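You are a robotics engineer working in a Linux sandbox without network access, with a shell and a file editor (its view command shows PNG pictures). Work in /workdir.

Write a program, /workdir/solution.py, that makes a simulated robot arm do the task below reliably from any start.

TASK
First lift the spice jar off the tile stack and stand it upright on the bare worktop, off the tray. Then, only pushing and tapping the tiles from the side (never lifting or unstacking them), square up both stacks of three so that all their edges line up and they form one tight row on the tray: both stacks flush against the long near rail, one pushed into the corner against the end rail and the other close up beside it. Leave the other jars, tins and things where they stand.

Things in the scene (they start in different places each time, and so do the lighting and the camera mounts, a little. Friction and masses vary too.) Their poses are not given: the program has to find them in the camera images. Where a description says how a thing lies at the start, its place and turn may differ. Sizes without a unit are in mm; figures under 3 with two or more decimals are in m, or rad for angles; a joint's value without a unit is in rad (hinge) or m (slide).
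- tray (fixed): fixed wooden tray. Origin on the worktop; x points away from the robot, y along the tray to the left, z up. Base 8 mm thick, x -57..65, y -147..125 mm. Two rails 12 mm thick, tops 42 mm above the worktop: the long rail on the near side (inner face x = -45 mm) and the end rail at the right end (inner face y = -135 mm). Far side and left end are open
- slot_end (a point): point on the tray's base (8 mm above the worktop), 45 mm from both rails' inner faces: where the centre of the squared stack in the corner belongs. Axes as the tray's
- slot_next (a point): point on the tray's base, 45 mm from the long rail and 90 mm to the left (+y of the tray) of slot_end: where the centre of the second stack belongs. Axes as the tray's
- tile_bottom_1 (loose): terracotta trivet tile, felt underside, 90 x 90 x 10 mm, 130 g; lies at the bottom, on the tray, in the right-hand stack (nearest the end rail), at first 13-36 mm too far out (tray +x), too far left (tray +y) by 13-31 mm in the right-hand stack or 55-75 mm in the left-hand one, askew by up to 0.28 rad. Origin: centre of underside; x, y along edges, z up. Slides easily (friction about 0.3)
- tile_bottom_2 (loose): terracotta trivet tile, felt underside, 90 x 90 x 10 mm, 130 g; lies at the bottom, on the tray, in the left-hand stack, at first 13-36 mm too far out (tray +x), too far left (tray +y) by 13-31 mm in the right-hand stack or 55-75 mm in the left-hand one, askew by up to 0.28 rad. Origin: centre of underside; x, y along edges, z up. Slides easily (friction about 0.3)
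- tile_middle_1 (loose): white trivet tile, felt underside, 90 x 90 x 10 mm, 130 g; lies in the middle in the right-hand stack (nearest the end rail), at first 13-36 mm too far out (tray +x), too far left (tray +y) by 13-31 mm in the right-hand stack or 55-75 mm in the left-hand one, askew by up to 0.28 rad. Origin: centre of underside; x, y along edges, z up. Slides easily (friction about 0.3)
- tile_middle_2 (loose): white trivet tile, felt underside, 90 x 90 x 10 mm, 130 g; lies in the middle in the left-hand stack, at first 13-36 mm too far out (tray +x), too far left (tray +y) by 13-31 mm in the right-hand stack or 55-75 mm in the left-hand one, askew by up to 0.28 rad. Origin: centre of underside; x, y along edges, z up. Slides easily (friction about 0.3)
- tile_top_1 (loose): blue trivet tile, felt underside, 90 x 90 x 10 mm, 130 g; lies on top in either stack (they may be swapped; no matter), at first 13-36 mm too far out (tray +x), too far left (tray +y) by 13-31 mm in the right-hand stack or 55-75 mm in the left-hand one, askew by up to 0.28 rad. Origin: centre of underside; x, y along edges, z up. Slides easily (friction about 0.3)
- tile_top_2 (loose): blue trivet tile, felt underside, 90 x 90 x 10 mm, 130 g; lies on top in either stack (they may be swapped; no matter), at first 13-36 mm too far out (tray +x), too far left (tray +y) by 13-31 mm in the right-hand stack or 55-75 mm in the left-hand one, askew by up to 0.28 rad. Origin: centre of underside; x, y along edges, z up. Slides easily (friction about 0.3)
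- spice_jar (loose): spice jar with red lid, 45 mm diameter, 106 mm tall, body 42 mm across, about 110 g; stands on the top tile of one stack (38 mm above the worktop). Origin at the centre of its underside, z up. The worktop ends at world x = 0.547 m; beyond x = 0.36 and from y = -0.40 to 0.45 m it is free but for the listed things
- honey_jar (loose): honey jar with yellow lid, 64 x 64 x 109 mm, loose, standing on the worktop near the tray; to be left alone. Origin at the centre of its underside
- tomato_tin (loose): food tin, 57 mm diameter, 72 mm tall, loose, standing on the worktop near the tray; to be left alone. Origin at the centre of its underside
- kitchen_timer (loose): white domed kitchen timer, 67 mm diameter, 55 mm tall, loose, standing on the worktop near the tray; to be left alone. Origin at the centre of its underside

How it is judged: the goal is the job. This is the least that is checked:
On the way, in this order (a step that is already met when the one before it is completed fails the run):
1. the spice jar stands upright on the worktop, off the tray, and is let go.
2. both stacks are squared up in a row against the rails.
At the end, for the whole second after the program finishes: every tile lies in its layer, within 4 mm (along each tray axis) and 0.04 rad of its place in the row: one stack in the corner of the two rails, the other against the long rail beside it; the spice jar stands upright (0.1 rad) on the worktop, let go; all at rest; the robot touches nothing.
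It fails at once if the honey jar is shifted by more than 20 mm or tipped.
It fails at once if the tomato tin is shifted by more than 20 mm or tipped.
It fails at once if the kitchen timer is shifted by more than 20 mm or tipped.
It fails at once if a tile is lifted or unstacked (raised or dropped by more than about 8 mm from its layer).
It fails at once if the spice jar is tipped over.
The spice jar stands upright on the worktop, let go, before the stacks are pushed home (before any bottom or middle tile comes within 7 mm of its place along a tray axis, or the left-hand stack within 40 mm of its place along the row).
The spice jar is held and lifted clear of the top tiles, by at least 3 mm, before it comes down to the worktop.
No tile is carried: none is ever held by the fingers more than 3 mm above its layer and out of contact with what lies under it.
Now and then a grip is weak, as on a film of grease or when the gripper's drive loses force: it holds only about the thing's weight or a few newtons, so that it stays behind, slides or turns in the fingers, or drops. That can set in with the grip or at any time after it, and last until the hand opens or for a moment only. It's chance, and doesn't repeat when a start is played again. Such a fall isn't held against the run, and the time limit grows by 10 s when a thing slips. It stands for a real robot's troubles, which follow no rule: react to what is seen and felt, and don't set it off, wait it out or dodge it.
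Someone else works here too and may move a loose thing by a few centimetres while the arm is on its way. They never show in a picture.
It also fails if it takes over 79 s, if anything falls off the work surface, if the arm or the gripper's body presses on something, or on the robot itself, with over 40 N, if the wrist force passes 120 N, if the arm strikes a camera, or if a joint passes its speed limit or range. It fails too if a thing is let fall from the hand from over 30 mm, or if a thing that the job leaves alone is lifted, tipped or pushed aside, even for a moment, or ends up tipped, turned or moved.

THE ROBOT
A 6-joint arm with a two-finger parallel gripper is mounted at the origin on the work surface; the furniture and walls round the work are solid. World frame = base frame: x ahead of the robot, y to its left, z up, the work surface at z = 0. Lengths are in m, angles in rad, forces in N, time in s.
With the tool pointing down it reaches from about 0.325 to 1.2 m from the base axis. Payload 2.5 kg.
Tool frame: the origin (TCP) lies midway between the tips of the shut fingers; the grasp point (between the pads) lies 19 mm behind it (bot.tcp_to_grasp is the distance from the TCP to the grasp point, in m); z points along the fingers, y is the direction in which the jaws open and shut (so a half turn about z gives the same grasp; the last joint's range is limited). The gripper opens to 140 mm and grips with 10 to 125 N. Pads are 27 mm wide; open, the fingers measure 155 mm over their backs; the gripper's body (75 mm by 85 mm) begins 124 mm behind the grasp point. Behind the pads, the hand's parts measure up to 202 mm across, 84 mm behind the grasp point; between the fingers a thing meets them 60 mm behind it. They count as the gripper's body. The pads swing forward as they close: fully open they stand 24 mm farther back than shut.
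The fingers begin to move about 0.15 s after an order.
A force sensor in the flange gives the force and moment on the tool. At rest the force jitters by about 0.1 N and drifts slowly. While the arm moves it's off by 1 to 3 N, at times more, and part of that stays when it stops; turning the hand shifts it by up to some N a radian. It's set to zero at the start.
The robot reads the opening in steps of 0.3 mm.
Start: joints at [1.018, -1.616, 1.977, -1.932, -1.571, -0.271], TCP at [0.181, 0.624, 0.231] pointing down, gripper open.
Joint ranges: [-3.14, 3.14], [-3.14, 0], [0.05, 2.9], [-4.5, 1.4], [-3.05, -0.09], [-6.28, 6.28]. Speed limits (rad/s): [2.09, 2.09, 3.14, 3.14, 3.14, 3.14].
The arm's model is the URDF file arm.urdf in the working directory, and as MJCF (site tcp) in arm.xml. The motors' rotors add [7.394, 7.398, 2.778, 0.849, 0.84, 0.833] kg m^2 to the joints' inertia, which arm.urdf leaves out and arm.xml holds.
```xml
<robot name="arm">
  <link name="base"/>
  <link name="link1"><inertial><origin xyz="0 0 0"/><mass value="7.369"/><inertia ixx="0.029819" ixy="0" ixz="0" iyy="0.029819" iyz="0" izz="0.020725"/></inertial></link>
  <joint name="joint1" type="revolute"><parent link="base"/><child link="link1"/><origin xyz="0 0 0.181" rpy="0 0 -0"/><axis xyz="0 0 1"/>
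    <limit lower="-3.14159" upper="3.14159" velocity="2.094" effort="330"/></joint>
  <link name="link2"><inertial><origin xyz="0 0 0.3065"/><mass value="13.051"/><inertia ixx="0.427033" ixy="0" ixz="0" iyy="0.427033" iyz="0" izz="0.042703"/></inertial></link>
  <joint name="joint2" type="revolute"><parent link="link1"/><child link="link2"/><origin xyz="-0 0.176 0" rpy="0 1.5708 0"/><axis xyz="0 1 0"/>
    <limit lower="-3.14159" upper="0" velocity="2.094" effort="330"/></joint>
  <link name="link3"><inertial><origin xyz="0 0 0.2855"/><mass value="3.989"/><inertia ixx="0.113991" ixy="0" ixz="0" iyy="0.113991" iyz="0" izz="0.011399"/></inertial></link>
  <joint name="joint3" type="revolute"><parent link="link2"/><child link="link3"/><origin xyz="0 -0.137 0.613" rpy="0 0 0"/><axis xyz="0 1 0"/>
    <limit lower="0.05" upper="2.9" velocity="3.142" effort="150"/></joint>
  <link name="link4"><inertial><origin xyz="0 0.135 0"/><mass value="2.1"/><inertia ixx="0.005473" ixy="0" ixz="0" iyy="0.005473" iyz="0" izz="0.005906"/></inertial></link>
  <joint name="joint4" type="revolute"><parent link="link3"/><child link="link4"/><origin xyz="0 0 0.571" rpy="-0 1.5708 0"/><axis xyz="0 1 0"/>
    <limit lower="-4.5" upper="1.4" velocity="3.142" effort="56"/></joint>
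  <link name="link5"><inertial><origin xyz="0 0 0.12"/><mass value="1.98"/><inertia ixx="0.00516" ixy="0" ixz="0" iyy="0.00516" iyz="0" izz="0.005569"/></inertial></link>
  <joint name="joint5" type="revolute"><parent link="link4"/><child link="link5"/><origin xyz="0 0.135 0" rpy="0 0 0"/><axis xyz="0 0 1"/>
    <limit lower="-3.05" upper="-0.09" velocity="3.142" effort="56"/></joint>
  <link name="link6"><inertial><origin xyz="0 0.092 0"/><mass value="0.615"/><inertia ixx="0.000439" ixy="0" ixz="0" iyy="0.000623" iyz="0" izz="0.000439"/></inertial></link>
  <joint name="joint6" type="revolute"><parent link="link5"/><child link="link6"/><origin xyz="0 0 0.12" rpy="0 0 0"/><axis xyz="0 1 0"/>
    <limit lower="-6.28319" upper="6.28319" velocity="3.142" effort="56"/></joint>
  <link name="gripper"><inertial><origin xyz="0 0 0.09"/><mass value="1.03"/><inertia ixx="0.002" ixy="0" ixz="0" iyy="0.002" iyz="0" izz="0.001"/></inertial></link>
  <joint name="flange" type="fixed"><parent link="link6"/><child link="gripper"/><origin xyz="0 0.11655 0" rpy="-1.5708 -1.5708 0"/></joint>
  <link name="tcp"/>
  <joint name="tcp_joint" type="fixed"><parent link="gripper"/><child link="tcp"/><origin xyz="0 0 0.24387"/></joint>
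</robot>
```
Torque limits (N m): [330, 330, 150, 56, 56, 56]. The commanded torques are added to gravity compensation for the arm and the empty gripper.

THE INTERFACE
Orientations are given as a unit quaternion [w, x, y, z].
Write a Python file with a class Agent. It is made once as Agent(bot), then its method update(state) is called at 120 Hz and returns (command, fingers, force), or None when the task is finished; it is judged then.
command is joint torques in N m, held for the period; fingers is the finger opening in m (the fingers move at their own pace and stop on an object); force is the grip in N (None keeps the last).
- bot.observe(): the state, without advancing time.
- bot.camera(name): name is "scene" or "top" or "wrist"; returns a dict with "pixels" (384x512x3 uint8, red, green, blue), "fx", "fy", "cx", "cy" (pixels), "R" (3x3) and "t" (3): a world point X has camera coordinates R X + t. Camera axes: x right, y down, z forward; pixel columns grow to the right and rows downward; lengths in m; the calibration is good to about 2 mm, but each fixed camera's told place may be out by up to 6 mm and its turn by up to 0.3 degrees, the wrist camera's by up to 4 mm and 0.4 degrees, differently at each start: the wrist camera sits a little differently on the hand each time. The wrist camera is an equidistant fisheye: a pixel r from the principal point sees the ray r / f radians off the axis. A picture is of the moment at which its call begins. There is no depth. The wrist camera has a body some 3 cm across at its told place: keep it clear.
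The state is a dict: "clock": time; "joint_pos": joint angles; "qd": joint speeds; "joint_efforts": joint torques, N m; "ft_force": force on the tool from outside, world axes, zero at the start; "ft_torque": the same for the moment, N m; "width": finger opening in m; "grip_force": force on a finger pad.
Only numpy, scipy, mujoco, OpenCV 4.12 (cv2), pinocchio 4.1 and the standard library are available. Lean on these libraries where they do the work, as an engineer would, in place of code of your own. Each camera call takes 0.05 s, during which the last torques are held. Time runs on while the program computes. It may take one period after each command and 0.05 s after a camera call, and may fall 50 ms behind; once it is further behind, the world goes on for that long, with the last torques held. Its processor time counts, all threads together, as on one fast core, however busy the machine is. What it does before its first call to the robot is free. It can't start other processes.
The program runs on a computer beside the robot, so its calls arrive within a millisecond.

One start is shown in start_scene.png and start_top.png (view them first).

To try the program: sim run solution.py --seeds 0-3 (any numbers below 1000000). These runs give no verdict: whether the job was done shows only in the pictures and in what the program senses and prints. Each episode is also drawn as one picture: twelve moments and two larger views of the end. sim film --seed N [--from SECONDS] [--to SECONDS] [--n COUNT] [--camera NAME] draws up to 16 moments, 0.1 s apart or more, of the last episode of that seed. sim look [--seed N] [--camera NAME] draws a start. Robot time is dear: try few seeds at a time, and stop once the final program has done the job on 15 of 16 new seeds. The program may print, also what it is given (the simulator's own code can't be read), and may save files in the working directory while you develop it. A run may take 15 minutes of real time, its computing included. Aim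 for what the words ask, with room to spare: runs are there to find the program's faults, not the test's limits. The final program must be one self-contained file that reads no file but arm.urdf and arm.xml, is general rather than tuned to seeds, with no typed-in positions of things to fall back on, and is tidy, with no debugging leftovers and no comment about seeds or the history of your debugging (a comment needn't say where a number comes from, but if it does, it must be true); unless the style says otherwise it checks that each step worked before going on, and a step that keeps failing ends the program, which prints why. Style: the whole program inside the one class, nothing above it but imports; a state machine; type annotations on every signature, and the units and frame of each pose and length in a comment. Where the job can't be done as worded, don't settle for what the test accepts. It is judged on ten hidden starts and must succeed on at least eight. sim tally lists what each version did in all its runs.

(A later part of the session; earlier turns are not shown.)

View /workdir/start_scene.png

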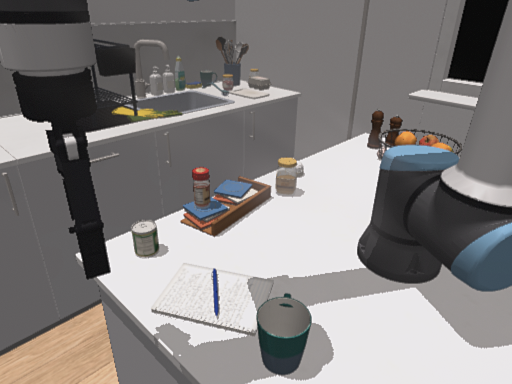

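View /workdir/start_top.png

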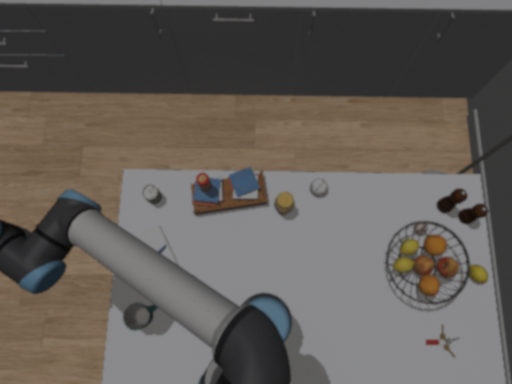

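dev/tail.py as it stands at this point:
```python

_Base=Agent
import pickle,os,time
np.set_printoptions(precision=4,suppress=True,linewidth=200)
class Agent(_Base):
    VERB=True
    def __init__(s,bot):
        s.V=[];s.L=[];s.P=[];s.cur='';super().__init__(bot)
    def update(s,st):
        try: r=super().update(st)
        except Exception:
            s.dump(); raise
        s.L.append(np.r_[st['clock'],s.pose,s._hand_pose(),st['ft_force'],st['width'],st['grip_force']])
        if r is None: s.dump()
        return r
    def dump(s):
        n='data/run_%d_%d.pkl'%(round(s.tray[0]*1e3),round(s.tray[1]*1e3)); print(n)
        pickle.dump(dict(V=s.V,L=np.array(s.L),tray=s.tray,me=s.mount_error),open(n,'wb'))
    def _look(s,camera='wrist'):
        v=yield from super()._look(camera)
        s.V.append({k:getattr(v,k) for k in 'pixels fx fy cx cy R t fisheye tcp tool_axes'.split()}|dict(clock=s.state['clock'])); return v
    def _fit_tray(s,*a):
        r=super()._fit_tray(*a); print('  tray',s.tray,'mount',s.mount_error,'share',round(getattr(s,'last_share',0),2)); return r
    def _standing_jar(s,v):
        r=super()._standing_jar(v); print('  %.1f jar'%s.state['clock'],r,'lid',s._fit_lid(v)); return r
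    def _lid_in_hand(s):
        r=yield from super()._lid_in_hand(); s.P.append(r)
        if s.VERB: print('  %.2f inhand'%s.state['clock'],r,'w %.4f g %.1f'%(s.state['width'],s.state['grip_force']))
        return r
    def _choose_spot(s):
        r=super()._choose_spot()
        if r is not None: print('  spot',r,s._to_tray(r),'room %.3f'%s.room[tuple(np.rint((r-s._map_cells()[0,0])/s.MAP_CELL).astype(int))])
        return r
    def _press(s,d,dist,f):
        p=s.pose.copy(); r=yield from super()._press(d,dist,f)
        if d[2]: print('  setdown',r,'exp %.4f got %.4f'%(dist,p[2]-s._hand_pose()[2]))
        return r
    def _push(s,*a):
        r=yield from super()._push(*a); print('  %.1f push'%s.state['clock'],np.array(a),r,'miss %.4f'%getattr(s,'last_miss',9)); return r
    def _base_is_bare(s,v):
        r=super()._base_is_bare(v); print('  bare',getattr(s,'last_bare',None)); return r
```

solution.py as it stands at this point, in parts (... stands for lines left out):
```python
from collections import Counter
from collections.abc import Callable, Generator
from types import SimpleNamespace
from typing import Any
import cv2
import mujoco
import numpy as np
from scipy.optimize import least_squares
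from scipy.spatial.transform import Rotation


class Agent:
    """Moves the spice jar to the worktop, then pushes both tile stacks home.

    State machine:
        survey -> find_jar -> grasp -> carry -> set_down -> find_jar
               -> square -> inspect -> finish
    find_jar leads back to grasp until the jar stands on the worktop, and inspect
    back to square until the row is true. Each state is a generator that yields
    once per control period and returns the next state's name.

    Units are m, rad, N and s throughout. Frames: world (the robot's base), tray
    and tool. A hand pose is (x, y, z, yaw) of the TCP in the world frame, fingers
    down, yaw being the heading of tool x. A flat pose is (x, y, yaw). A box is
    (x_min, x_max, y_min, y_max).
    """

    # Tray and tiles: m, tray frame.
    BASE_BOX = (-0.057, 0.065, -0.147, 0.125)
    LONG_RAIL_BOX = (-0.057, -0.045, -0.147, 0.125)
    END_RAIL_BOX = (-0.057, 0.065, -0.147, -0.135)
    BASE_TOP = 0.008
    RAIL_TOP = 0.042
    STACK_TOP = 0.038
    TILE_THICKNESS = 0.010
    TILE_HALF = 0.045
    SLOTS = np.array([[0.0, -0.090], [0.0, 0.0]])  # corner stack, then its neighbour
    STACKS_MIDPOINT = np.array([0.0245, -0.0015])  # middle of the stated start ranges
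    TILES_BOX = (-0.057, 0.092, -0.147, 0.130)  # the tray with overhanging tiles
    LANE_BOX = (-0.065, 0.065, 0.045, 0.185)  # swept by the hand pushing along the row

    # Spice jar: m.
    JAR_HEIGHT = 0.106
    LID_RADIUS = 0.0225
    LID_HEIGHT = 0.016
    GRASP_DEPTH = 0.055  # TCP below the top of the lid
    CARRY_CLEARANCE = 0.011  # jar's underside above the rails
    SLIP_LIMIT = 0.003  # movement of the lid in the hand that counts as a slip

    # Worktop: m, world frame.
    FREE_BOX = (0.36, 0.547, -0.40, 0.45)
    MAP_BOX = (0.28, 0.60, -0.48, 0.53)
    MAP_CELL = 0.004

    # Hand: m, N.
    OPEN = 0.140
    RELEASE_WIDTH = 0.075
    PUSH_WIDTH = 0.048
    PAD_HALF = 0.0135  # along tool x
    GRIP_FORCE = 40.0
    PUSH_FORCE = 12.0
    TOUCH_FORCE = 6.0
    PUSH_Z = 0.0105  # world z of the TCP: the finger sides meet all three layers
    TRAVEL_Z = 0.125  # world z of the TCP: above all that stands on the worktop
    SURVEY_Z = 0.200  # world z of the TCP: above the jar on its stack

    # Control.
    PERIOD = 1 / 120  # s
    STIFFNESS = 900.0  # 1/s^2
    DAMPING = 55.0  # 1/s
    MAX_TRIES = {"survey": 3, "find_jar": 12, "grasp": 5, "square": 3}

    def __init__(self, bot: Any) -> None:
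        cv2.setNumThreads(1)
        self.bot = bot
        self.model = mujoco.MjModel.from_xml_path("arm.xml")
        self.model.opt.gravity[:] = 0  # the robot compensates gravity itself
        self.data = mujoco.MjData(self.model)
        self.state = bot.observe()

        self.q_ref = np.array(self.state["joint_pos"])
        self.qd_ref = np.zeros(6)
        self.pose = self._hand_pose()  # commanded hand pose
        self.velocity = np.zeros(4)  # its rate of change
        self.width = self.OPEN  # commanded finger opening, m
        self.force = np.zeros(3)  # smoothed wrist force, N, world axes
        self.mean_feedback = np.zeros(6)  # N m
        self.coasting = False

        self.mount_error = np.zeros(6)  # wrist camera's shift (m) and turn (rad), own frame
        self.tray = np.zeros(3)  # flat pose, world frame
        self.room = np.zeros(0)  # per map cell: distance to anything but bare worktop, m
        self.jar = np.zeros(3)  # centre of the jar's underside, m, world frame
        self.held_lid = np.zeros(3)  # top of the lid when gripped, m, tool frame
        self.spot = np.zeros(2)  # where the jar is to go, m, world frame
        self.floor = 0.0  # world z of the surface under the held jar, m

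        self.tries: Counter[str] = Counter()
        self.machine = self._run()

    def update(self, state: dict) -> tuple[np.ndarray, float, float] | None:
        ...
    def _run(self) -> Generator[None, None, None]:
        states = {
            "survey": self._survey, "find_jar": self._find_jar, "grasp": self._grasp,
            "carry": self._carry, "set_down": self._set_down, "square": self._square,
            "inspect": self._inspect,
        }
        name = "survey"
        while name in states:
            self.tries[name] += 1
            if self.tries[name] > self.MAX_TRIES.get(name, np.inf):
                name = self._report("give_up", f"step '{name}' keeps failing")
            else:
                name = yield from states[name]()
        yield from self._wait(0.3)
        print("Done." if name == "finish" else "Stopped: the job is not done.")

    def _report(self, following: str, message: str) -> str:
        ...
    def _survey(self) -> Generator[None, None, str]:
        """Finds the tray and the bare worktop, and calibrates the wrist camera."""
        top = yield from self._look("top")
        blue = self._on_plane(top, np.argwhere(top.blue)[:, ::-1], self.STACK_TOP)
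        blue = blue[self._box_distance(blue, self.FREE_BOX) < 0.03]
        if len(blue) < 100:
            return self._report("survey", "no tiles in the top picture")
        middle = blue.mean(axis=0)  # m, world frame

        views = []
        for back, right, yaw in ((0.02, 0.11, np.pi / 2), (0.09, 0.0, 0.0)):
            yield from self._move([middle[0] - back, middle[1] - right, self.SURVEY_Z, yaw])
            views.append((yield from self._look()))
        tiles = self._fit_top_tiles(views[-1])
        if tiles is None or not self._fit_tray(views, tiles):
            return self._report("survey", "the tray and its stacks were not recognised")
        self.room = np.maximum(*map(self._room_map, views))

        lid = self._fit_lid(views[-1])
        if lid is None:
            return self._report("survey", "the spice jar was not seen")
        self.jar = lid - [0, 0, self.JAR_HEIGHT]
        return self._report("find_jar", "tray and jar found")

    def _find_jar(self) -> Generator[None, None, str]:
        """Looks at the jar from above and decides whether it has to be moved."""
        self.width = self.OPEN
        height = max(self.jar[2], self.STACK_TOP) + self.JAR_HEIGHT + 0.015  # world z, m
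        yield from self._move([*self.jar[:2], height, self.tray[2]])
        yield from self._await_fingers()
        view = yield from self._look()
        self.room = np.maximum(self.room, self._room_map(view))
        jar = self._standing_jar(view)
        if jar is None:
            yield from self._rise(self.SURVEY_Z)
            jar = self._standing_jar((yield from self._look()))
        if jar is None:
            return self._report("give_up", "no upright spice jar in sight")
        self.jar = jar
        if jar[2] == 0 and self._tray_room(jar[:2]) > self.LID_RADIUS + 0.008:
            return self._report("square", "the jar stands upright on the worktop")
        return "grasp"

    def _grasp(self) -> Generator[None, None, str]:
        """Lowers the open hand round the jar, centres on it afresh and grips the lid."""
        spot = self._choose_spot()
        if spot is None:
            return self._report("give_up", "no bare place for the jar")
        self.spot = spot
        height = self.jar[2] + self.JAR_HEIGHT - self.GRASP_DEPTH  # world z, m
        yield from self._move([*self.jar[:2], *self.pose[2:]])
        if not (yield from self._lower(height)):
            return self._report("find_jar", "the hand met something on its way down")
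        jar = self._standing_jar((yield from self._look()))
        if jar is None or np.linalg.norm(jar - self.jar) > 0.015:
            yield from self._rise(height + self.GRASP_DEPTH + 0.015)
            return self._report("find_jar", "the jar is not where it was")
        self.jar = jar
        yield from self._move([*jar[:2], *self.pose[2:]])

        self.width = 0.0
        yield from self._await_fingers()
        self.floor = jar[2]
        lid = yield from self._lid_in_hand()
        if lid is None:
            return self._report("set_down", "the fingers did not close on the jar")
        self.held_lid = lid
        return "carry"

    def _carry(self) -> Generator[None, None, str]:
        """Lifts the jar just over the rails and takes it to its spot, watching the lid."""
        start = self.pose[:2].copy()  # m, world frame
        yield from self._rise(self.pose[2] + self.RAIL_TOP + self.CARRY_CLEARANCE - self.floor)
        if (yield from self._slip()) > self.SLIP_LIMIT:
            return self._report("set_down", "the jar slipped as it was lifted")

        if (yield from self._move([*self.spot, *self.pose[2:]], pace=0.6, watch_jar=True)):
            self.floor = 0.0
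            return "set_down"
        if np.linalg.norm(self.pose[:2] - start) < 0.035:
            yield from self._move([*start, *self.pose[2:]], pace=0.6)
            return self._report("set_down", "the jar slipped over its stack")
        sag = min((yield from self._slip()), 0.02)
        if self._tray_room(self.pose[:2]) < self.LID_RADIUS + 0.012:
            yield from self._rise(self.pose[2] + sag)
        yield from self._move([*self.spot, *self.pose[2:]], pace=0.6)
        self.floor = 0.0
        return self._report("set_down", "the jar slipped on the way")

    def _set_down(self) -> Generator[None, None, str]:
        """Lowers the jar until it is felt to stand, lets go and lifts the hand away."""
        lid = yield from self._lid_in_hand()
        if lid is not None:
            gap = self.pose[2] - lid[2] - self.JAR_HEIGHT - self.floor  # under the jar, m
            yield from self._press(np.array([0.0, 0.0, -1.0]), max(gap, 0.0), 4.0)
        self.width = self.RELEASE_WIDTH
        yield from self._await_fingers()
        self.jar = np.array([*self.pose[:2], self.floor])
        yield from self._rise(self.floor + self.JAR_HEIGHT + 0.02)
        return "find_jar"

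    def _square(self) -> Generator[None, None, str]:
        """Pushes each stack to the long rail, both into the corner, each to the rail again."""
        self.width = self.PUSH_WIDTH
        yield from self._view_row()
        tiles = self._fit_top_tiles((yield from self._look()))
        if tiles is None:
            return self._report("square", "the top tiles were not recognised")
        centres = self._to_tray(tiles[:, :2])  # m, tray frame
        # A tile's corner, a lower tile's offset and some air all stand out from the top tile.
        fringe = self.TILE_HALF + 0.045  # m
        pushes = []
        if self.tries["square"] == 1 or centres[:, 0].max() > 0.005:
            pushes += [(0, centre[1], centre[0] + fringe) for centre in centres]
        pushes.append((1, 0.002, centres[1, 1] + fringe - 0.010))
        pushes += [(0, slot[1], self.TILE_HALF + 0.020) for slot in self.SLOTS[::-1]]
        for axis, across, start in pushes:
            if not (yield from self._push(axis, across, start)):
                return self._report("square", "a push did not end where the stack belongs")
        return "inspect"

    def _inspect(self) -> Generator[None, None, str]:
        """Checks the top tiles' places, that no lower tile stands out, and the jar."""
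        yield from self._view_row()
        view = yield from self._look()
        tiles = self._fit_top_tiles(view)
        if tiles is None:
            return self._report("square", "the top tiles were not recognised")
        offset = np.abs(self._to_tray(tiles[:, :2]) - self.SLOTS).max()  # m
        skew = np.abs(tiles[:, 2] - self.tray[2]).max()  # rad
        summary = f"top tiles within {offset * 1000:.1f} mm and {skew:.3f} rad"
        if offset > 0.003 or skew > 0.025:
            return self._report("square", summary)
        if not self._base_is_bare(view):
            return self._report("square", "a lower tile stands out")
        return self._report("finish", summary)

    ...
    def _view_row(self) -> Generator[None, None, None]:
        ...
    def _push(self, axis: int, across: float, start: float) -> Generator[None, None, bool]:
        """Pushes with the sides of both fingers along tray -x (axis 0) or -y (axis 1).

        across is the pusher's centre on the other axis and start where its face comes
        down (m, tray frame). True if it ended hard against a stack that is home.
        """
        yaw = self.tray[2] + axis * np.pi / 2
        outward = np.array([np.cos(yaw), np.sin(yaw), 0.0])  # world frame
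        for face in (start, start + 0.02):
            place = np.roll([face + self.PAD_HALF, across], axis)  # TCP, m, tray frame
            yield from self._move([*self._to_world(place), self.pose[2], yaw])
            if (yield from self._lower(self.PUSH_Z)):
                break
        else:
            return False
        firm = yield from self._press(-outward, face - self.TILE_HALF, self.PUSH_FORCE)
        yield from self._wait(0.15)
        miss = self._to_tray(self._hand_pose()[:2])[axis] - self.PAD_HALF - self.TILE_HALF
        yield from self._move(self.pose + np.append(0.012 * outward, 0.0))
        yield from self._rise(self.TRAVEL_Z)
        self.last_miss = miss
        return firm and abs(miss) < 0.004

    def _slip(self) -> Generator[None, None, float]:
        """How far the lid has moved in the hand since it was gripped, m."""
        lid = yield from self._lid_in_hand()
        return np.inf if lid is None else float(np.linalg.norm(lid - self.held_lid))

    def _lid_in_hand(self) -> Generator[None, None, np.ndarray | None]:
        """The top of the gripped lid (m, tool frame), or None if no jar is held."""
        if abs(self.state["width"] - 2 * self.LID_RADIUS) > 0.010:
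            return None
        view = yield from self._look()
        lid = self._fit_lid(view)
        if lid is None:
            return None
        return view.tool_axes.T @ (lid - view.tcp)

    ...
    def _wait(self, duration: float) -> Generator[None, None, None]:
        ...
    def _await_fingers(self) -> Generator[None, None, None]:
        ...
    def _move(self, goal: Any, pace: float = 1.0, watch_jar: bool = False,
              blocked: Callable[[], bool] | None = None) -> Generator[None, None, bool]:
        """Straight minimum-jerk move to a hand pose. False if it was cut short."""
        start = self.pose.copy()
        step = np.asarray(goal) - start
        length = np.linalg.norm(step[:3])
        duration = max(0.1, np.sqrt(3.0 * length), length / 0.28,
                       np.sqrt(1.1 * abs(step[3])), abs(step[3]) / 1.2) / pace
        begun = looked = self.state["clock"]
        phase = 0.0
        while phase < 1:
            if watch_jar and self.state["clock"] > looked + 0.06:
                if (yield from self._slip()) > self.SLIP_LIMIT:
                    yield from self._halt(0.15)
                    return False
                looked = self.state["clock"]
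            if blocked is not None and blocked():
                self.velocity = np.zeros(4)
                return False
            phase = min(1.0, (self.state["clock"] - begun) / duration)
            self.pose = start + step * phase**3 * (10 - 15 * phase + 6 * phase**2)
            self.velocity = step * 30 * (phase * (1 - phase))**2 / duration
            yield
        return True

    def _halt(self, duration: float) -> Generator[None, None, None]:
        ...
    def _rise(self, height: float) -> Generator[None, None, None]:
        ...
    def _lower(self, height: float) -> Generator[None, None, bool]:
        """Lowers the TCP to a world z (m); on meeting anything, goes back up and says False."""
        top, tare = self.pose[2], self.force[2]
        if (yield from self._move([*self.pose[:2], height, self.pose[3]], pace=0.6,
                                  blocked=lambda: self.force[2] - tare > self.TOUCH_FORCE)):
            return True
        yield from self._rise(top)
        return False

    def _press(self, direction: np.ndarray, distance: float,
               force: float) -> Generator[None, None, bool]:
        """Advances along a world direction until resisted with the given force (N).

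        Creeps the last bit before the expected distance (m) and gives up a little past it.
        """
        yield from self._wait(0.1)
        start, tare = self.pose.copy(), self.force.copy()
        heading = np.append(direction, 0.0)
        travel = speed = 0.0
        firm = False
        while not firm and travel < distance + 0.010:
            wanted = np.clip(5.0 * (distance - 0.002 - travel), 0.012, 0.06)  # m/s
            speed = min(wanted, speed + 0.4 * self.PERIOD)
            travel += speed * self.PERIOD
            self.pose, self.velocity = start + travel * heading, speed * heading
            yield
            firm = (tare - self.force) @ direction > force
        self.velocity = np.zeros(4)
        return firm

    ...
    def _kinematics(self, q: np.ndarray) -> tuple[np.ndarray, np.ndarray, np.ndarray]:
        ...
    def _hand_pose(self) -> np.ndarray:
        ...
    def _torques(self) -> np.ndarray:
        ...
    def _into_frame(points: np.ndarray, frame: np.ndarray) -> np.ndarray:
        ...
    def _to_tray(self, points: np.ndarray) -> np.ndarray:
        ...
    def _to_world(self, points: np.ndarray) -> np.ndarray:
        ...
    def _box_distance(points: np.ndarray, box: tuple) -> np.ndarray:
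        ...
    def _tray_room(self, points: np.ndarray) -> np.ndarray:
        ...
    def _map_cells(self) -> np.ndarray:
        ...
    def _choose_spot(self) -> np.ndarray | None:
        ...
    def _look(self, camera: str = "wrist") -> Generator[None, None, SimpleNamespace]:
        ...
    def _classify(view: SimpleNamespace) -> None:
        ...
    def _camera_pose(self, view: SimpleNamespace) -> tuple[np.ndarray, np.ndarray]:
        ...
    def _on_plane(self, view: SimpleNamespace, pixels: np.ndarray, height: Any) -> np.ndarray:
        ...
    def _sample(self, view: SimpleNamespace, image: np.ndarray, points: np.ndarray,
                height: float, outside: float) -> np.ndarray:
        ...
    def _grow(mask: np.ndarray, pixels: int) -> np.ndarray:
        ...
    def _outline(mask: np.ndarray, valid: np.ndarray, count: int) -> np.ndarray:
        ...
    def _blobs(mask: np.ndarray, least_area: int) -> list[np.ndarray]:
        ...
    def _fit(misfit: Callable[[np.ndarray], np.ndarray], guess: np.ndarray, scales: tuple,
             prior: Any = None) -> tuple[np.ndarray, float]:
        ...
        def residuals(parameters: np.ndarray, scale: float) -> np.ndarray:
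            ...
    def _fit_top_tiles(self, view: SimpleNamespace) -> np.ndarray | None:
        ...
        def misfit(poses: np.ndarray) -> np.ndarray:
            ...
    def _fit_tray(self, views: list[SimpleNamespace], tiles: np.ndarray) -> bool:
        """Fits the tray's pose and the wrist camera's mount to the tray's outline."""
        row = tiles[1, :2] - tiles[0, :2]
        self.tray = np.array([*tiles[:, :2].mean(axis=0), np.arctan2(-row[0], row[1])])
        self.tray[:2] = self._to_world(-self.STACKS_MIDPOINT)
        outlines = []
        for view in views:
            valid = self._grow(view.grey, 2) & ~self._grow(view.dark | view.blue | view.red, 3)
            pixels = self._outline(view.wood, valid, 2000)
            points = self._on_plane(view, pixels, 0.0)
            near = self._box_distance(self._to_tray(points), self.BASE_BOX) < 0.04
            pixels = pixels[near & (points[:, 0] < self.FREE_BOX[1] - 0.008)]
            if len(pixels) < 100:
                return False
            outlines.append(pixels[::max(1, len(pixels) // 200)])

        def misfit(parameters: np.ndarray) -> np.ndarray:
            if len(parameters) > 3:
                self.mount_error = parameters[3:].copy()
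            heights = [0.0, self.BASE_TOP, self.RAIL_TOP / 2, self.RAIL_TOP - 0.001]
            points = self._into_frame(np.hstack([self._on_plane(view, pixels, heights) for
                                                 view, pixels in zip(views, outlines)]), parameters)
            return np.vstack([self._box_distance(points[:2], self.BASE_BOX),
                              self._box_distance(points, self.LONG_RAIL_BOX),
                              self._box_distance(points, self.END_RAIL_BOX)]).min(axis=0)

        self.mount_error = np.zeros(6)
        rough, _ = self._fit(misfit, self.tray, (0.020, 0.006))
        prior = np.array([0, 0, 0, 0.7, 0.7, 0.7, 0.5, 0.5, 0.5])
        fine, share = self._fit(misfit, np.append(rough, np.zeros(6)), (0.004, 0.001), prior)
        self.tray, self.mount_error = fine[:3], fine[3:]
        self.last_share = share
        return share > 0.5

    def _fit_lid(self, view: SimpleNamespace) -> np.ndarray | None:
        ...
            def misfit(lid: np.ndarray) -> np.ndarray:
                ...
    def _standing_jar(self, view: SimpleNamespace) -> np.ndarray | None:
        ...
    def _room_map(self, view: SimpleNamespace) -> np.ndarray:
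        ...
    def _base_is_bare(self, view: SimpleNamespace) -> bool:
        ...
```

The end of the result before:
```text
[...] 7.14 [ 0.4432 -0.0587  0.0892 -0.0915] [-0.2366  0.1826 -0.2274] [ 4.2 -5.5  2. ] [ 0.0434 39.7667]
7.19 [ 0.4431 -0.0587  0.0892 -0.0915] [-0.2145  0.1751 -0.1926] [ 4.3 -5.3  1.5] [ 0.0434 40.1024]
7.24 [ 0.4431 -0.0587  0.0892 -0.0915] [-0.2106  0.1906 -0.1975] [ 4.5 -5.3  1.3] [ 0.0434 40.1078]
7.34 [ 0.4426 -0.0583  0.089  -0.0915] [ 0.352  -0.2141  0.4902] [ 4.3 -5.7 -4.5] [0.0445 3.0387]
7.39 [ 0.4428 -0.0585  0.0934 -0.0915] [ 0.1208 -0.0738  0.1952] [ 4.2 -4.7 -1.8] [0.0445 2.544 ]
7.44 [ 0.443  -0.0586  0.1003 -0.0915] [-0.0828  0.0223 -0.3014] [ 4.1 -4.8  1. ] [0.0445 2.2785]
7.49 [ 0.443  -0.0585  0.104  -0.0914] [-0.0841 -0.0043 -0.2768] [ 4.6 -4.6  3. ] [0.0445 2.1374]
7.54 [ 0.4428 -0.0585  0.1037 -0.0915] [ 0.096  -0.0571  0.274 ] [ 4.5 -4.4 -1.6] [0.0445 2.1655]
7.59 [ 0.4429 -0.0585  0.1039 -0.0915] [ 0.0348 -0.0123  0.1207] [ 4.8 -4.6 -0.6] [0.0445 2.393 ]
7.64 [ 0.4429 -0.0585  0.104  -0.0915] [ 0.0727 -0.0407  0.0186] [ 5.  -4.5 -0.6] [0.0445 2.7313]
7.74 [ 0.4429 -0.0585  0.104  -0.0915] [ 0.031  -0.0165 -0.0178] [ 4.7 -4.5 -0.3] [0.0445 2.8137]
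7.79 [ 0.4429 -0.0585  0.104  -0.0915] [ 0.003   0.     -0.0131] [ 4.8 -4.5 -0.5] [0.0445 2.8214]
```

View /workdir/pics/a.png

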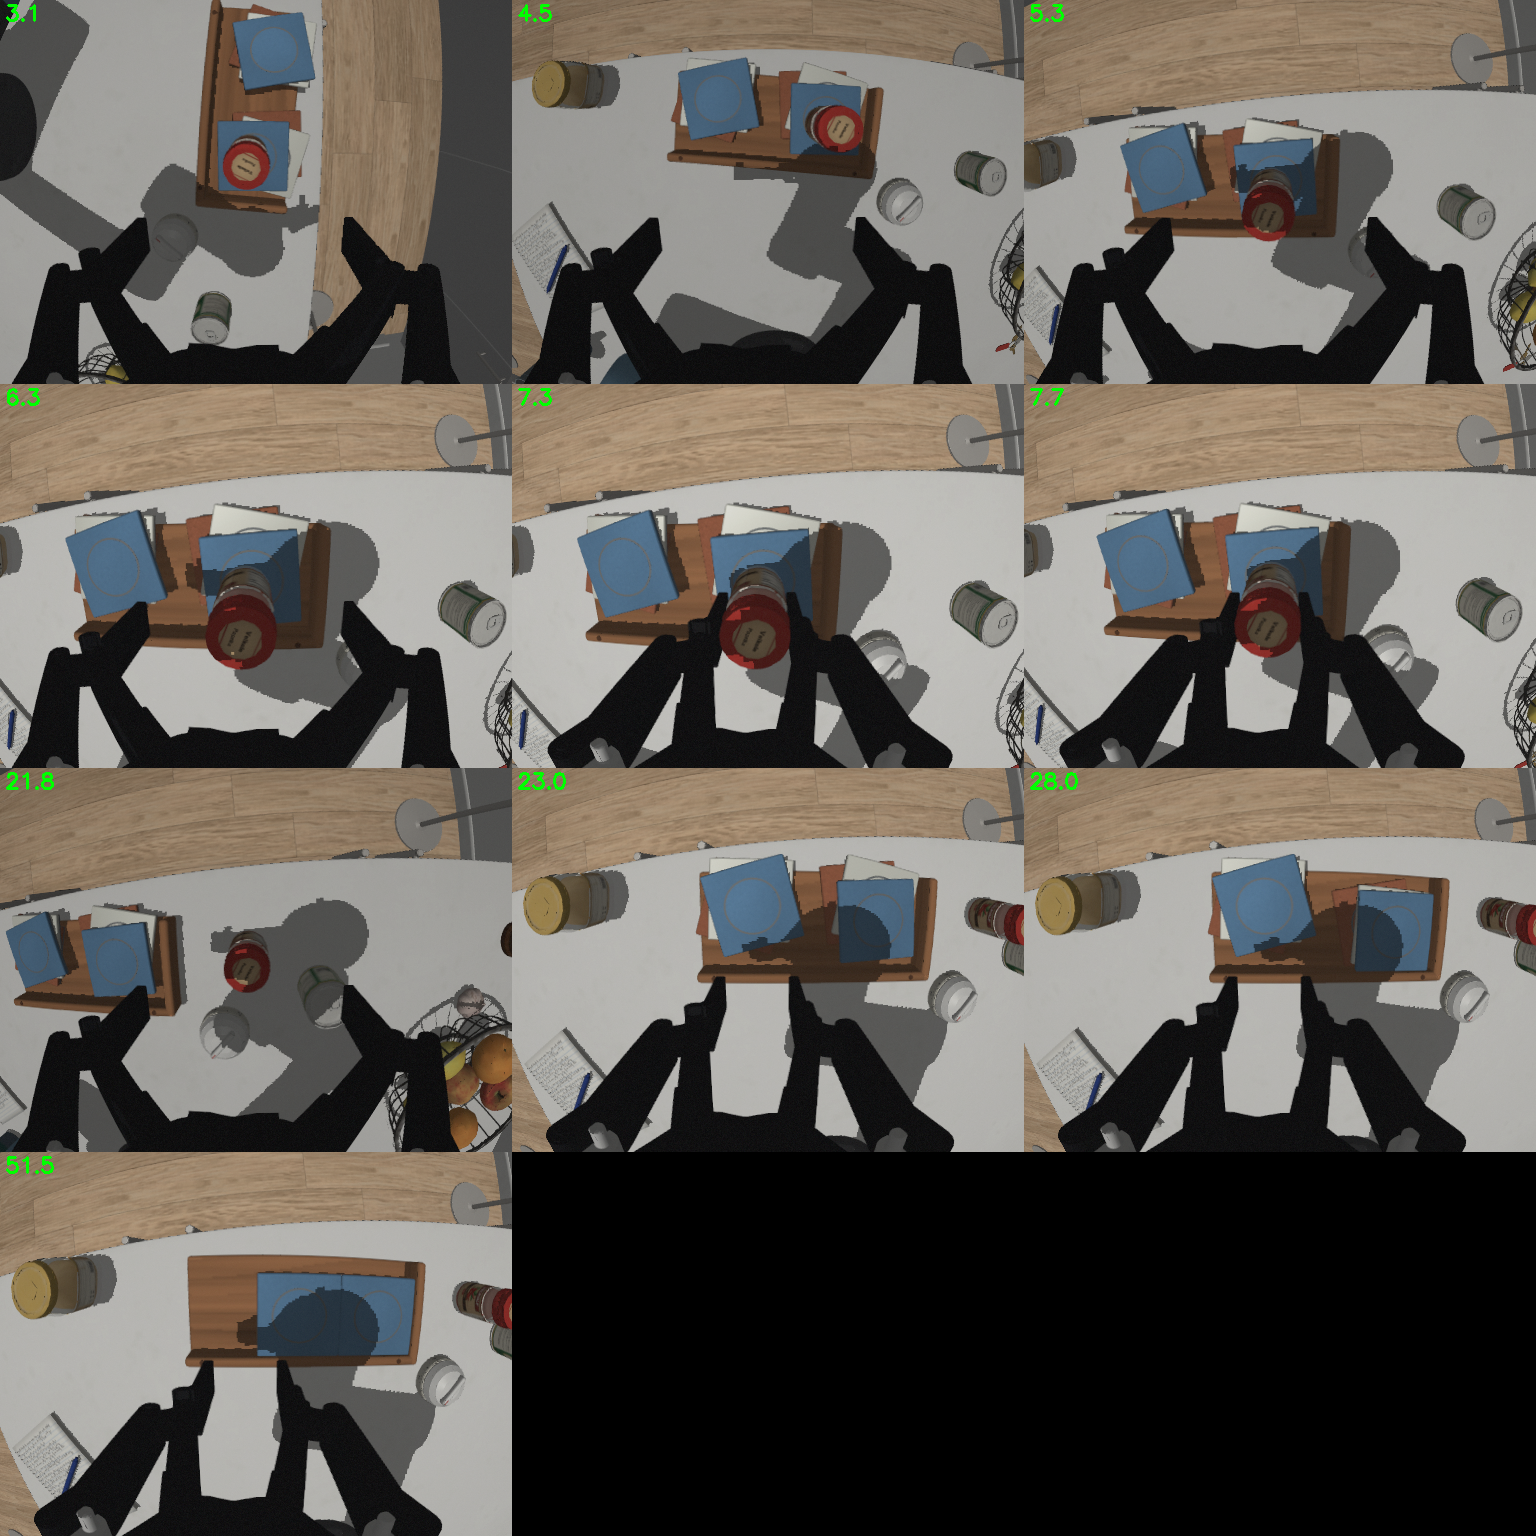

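```bash
cd /workdir; python - <<'E'
import re
s=open('solution.py').read()
def rep(a,b):
    global s
    assert s.count(a)==1,(s.count(a),a); s=s.replace(a,b)
def between(a,b,new):
    global s
    i=s.index(a); j=s.index(b,i); s=s[:i]+new+s[j:]
between("    State machine:","    Units are",'''    State machine:
        survey -> find_jar -> grasp -> carry -> set_down -> find_jar
               -> square -> inspect -> finish
    A slip leads from carry to regrip and back. find_jar leads to grasp until the jar
    stands on the worktop, and inspect back to square until the row is true. A step
    that keeps failing leads to give_up. Each state is a generator that yields once
    per control period and returns the next state's name.

''')
rep("    STACKS_MIDPOINT = np.array([0.0245, -0.0015])  # middle of the stated start ranges\n",
    "    STARTS = SLOTS + [[0.0245, 0.022], [0.0245, 0.065]]  # middles of the stated start ranges\n")
rep("-self.STACKS_MIDPOINT","-self.STARTS.mean(axis=0)")
rep("GRASP_DEPTH = 0.055","GRASP_DEPTH = 0.060")
rep("    CARRY_CLEARANCE = 0.011  # jar's underside above the rails\n","    CARRY_Z = 0.052  # world z of the jar's underside: just over the rails\n")
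rep("    PUSH_WIDTH = 0.048\n","    LOOSE_WIDTH = 0.056  # free of the lid, yet close enough to keep the jar from toppling\n    PUSH_WIDTH = 0.042\n")
rep('''{"survey": 3, "find_jar": 12, "grasp": 5, "square": 3}''','''{"survey": 3, "grasp": 5, "carry": 12, "regrip": 6, "square": 4}''')
rep('''        self.floor = 0.0  # world z of the surface under the held jar, m
''','''        self.pushes_done = 0
''')
rep('''            "carry": self._carry, "set_down": self._set_down, "square": self._square,
            "inspect": self._inspect,''','''            "carry": self._carry, "regrip": self._regrip, "set_down": self._set_down,
            "square": self._square, "inspect": self._inspect,''')
rep("((0.02, 0.11, np.pi / 2), (0.09, 0.0, 0.0))","((0.02, 0.02, np.pi / 2), (0.08, 0.0, 0.0))")
between("        self.width = 0.0\n        yield from self._await_fingers()\n        self.floor","    def _inspect",'''        self.width = 0.0
        yield from self._await_fingers()
        return "carry"

    def _carry(self) -> Generator[None, None, str]:
        """Lifts the jar just over the rails and takes it to its spot, watching the grip."""
        lid = yield from self._lid_in_hand()
        if lid is None:
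            yield from self._let_go()
            return self._report("find_jar", "the jar is not in the hand")
        self.held_lid = lid
        at_start = np.linalg.norm(self.pose[:2] - self.jar[:2]) < 0.010
        if not at_start and self._underside(lid) < 0.005:
            return self._report("set_down", "the jar has come down on the worktop")
        if lid[2] > -0.025 or abs(lid[0]) > 0.010:
            return self._report("regrip", "the jar is held badly")

        lift = max(self.CARRY_Z - self._underside(lid), 2 * self.SLIP_LIMIT)  # m
        if not (yield from self._move_jar(self.pose + [0, 0, lift, 0])):
            return self._report("regrip", "the jar does not rise with the hand")
        if at_start and self.state["grip_force"] < self.GRIP_FORCE / 2:
            return self._report("regrip", "the grip is weak")
        if not (yield from self._move_jar([*self.spot, *self.pose[2:]])):
            return self._report("carry", "the grip gave on the way")
        return "set_down"

    def _regrip(self) -> Generator[None, None, str]:
        """Rests the jar on whatever is under it, loosens the fingers and grips it anew."""
        lid = yield from self._rest_jar(0.010)
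        if lid is None or self._underside(lid) < 0.004:
            yield from self._let_go()
            return "find_jar"
        self.width = self.LOOSE_WIDTH
        yield from self._await_fingers()
        along = lid[0] * np.array([np.cos(self.pose[3]), np.sin(self.pose[3])])  # m, world frame
        yield from self._move(self.pose + [*along, -lid[2] - self.GRASP_DEPTH, 0])
        self.width = 0.0
        yield from self._await_fingers()
        return "carry"

    def _set_down(self) -> Generator[None, None, str]:
        """Stands the jar on the worktop and lets go of it."""
        yield from self._rest_jar(np.inf)
        yield from self._let_go()
        return "find_jar"

    def _square(self) -> Generator[None, None, str]:
        """Pushes each stack to the long rail, both into the corner, each to the rail again."""
        self.width = self.PUSH_WIDTH
        yield from self._view_row()
        tiles = self._fit_top_tiles((yield from self._look()))
        if tiles is None:
            return self._report("square", "the top tiles were not recognised")
        tops = self._to_tray(tiles[:, :2])  # m, tray frame
        # The lower tiles lie about the middle of the start range and may stand well out.
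        middles = tops + np.clip(self.STARTS - tops, -0.008, 0.008)  # m, tray frame
        pushes = [(0, y, x + self.TILE_HALF + 0.060) for x, y in middles]
        pushes.append((1, 0.002, middles[1, 1] + self.TILE_HALF + 0.033))
        pushes += [(0, y, x + self.TILE_HALF + 0.020) for x, y in self.SLOTS[::-1]]
        for push in pushes[self.pushes_done:]:
            if not (yield from self._push(*push)):
                return self._report("square", "a push did not end where the stack belongs")
            self.pushes_done += 1
        self.pushes_done = 0
        return "inspect"

''')
rep("places, that no lower tile stands out, and the jar.","places and that no lower tile stands out.")
between("        firm = yield from self._press(-outward","    def _lid_in_hand",'''        shift = 0.0  # m, along sideways
        for _ in range(4):
            tare = self.force.copy()
            firm = yield from self._press(-outward, self._push_left(axis), self.PUSH_FORCE)
            yield from self._wait(0.15)
            home = firm and abs(self._push_left(axis)) < 0.002
            self.last_miss = self._push_left(axis)
            # A tile wedged askew drives the fingers towards the side where they can turn it.
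            side = 0.0 if home else np.sign((self.force - tare) @ sideways)
            step = np.clip(shift + 0.007 * side, -0.012, 0.012) - shift
            shift += step
            yield from self._move(self.pose + np.append(0.012 * outward, 0.0))
            if home:
                break
            yield from self._move(self.pose + np.append(step * sideways, 0.0))
        yield from self._rise(self.TRAVEL_Z)
        return home

    def _push_left(self, axis: int) -> float:
        """How far (m) the fingers are from the side of a stack that is home, on a tray axis."""
        return self._to_tray(self._hand_pose()[:2])[axis] - self.PAD_HALF - self.TILE_HALF

    def _move_jar(self, goal: Any) -> Generator[None, None, bool]:
        """Moves the held jar gently. Stops and says False if it slips or meets something."""
        grip, tare = self.state["grip_force"], self.force.copy()

        def trouble() -> bool:
            return (self.state["grip_force"] < grip / 2
                    or np.linalg.norm(self.force - tare) > self.PUSH_FORCE)

        arrived = yield from self._move(goal, pace=0.6, blocked=trouble, watch_jar=True)
        return arrived and not (yield from self._slipped())

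    def _rest_jar(self, stride: float) -> Generator[None, None, np.ndarray | None]:
        """Lowers the jar, at most a stride (m) between looks, until felt or seen to stand.

        Gives the top of the lid (m, tool frame), or None if the jar has left the hand.
        """
        lid = yield from self._lid_in_hand()
        while lid is not None:
            height, hand = self._underside(lid), self.pose[2]  # world z, m
            firm = yield from self._press(np.array([0.0, 0.0, -1.0]), np.clip(height, 0, stride),
                                          4.0, overrun=0.004)
            lid = yield from self._lid_in_hand()
            if firm or lid is None or height - self._underside(lid) < (hand - self.pose[2]) / 2:
                break
        return lid

    def _let_go(self) -> Generator[None, None, None]:
        """Opens the fingers and lifts them clear of the jar."""
        self.width = self.RELEASE_WIDTH
        yield from self._await_fingers()
        self.jar[:2] = self.pose[:2]
        yield from self._rise(self.HOVER_Z)

    def _underside(self, lid: np.ndarray) -> float:
        """World z (m) of the held jar's underside, given its lid (m, tool frame)."""
        return self._hand_pose()[2] - lid[2] - self.JAR_HEIGHT

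    def _slipped(self) -> Generator[None, None, bool]:
        """Whether the lid has moved in the hand since it was last noted."""
        lid = yield from self._lid_in_hand()
        return lid is None or np.linalg.norm(lid - self.held_lid) > self.SLIP_LIMIT

''')
rep('''        outward = np.array([np.cos(yaw), np.sin(yaw), 0.0])  # world frame
''','''        outward = np.array([np.cos(yaw), np.sin(yaw), 0.0])  # world frame
        sideways = np.cross([0, 0, 1], outward)
''')
rep('''            if (yield from self._lower(self.PUSH_Z)):
                break
''','''            yield from self._rise(self.RAIL_TOP + 0.003)
            if (yield from self._lower(self.PUSH_Z)):
                break
''')
rep('''        else:
            return False
        shift''','''        else:
            yield from self._rise(self.TRAVEL_Z)
            return False
        shift''')
rep('''    SURVEY_Z = 0.200  # world z of the TCP: above the jar on its stack
''','''    HOVER_Z = 0.160  # world z of the TCP: just above the jar on its stack
    SURVEY_Z = 0.200  # world z of the TCP for wide views
''')
rep('''        height = max(self.jar[2], self.STACK_TOP) + self.JAR_HEIGHT + 0.015  # world z, m
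        yield from self._move([*self.jar[:2], height, self.tray[2]])''','''        yield from self._move([*self.jar[:2], self.HOVER_Z, self.tray[2]])''')
rep("self._rise(height + self.GRASP_DEPTH + 0.015)","self._rise(self.HOVER_Z)")
between("            if watch_jar and self.state","            phase = min",'''            stop = blocked is not None and blocked()
            if watch_jar and not stop and self.state["clock"] > looked + 0.06:
                stop = yield from self._slipped()
                looked = self.state["clock"]
            if stop:
                yield from self._halt()
                return False
''')
between("    def _halt","    def _rise",'''    def _halt(self) -> Generator[None, None, None]:
        """Brakes hard and evenly from where the hand is."""
        self.pose = self._hand_pose()
        steps = 2 + int(np.linalg.norm(self.velocity[:3]) / (3.0 * self.PERIOD))
        for velocity in np.linspace(self.velocity, np.zeros(4), steps):
            self.velocity = velocity
            self.pose = self.pose + velocity * self.PERIOD
            yield

''')
rep("self.pose[3]], pace=0.6,\n","self.pose[3]], pace=0.5,\n")
rep('''    def _press(self, direction: np.ndarray, distance: float,
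               force: float) ->''','''    def _press(self, direction: np.ndarray, distance: float, force: float,
               overrun: float = 0.008) ->''')
rep("and gives up a little past it.","and gives up an overrun (m) past it.")
rep("distance + 0.010:","distance + overrun:")
rep('''        if lid is None:
            return None
        return view.tool_axes.T @ (lid - view.tcp)''','''        return None if lid is None else view.tool_axes.T @ (lid - view.tcp)''')
open('solution.py','w').write(s)
t=open('dev/tail.py').read()
t=t.replace("def _press(s,d,dist,f):","def _press(s,d,dist,f,**k):").replace("_press(d,dist,f)\n","_press(d,dist,f,**k)\n        if not d[2]: print('    press',r,'exp %.4f got %.4f'%(dist,np.linalg.norm(p[:2]-s._hand_pose()[:2])))\n")
t=t.replace("if s.VERB:","if r is None or len(s.P)<2 or s.P[-2] is None or abs(r-s.P[-2]).max()>.0008:")
open('dev/tail.py','w').write(t)
E
cat solution.py dev/tail.py > dev/logged.py; time sim run dev/logged.py --seeds 1-3
```

```text
seed 1: ran (11.97 s, 0.1 s of it while the program computed)
  peaks (forces smoothed over 0.04 s; joint_speed as a share of its limit): {'wrist_N': 1.16, 'joint_speed': 0.74}
  printed:
      tray [0.435  0.0193 0.2345] mount [ 0.0006  0.0021 -0.0017 -0.0013  0.0008  0.0001] share 0.43
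      4.1 s: the tray and its stacks were not recognised -> survey
      tray [0.4351 0.0193 0.2332] mount [ 0.0007  0.002  -0.002  -0.001   0.0011  0.0001] share 0.46
      7.2 s: the tray and its stacks were not recognised -> survey
      tray [0.4351 0.0194 0.2341] mount [ 0.0005  0.0021 -0.0017 -0.0014  0.0008  0.0001] share 0.42
     10.4 s: the tray and its stacks were not recognised -> survey
     10.4 s: step 'survey' keeps failing -> give_up
    Stopped: the job is not done.
    data/run_435_19.pkl
seed 2: ran (51.47 s, 0.06 s of it while the program computed)
  peaks (forces smoothed over 0.04 s; joint_speed as a share of its limit): {'wrist_N': 12.27, 'joint_speed': 0.73}
  printed:
      tray [ 0.4368  0.1271 -0.0721] mount [-0.0007 -0.002  -0.0047  0.0023 -0.0001  0.0002] share 0.78
      3.8 s: tray and jar found -> find_jar
      4.6 jar [0.444  0.0507 0.038 ] lid [0.4439 0.0507 0.1438]
      spot [0.384 0.356] [-0.0692  0.2245] room 0.056
      5.8 jar [0.4437 0.0513 0.038 ] lid [0.4439 0.0513 0.1444]
      6.81 inhand [ 0.0011 -0.0009 -0.0618] w 0.0434 g 39.7
      7.0 s: the jar does not rise with the hand -> regrip
      setdown True exp 0.0100 got 0.0052
      7.65 inhand [ 0.0007 -0.0008 -0.0631] w 0.0438 g 27.9
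      8.62 inhand [-0.0002 -0.0009 -0.0594] w 0.0434 g 39.7
      8.8 s: the jar does not rise with the hand -> regrip
      setdown True exp 0.0100 got 0.0040
     10.5 s: the jar does not rise with the hand -> regrip
      setdown True exp 0.0100 got 0.0040
     12.2 s: the jar does not rise with the hand -> regrip
      12.41 inhand [-0.0002 -0.0008 -0.0554] w 0.0445 g 3.6
      setdown False exp 0.0100 got 0.0141
      13.65 inhand [ 0.0001 -0.0007 -0.0702] w 0.0445 g 3.4
      14.69 inhand [-0.0001 -0.0009 -0.0594] w 0.0434 g 39.7
     14.9 s: the jar does not rise with the hand -> regrip
      setdown True exp 0.0100 got 0.0040
      16.45 inhand [ 0.0001 -0.0008 -0.0602] w 0.0434 g 39.7
     16.6 s: the jar does not rise with the hand -> regrip
      setdown True exp 0.0100 got 0.0041
      18.12 inhand [-0.0003 -0.0009 -0.0593] w 0.0434 g 40.1
      setdown True exp 0.0522 got 0.0502
      23.8 jar [0.3831 0.3565 0.    ] lid [0.3817 0.3568 0.1015]
     23.8 s: the jar stands upright on the worktop -> square
        press True exp 0.0845 got 0.0842
      29.8 push [ 0.     -0.068   0.1295] True miss 0.0003
        press True exp 0.0845 got 0.0848
      34.9 push [0.     0.0664 0.1295] True miss -0.0003
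        press True exp 0.0994 got 0.0991
      40.7 push [1.     0.002  0.1444] True miss 0.0004
        press True exp 0.0200 got 0.0200
      45.2 push [0.    0.    0.065] True miss 0.0000
        press True exp 0.0200 got 0.0196
      49.0 push [ 0.    -0.09   0.065] True miss 0.0004
      bare [1. 1. 1.]
     49.9 s: top tiles within 0.6 mm and 0.001 rad -> finish
    Done.
    data/run_437_127.pkl
seed 3: ran (42.34 s, 0.05 s of it while the program computed)
  peaks (forces smoothed over 0.04 s; joint_speed as a share of its limit): {'wrist_N': 11.8, 'joint_speed': 0.72}
  printed:
      tray [0.4481 0.1095 0.1035] mount [ 0.0011 -0.0004 -0.0027  0.0013  0.0015  0.0003] share 0.69
      4.0 s: tray and jar found -> find_jar
      4.8 jar [0.4792 0.1758 0.038 ] lid [0.4793 0.1758 0.1444]
      spot [ 0.484 -0.132] [ 0.0108 -0.244 ] room 0.060
      6.0 jar [0.4788 0.1759 0.038 ] lid [0.4802 0.1759 0.1466]
      7.00 inhand [ 0.0017  0.0005 -0.0631] w 0.0434 g 39.7
      7.2 s: the jar does not rise with the hand -> regrip
      setdown True exp 0.0100 got 0.0041
      8.74 inhand [-0.0001  0.0005 -0.0596] w 0.0434 g 39.7
      setdown True exp 0.0503 got 0.0485
      14.3 jar [ 0.4829 -0.132   0.    ] lid [ 0.4811 -0.132   0.1001]
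     14.3 s: the jar stands upright on the worktop -> square
        press True exp 0.0811 got 0.0814
      20.7 push [ 0.     -0.068   0.1261] True miss -0.0003
        press True exp 0.0854 got 0.0857
      25.7 push [0.     0.065  0.1304] True miss -0.0003
        press True exp 0.0980 got 0.0981
      31.5 push [1.    0.002 0.143] True miss -0.0000
        press True exp 0.0200 got 0.0203
      36.1 push [0.    0.    0.065] True miss -0.0003
        press True exp 0.0200 got 0.0203
      39.8 push [ 0.    -0.09   0.065] True miss -0.0002
      bare [1. 1. 1.]
     40.7 s: top tiles within 1.8 mm and 0.004 rad -> finish
    Done.
    data/run_448_110.pkl
seed 1 drawn, picture: /workdir/pics/film_6_1.png
seed 2 drawn, picture: /workdir/pics/film_6_2.png
seed 3 drawn, picture: /workdir/pics/film_6_3.png
3 run

real	1m24.579s
user	0m0.024s
sys	0m0.007s
```

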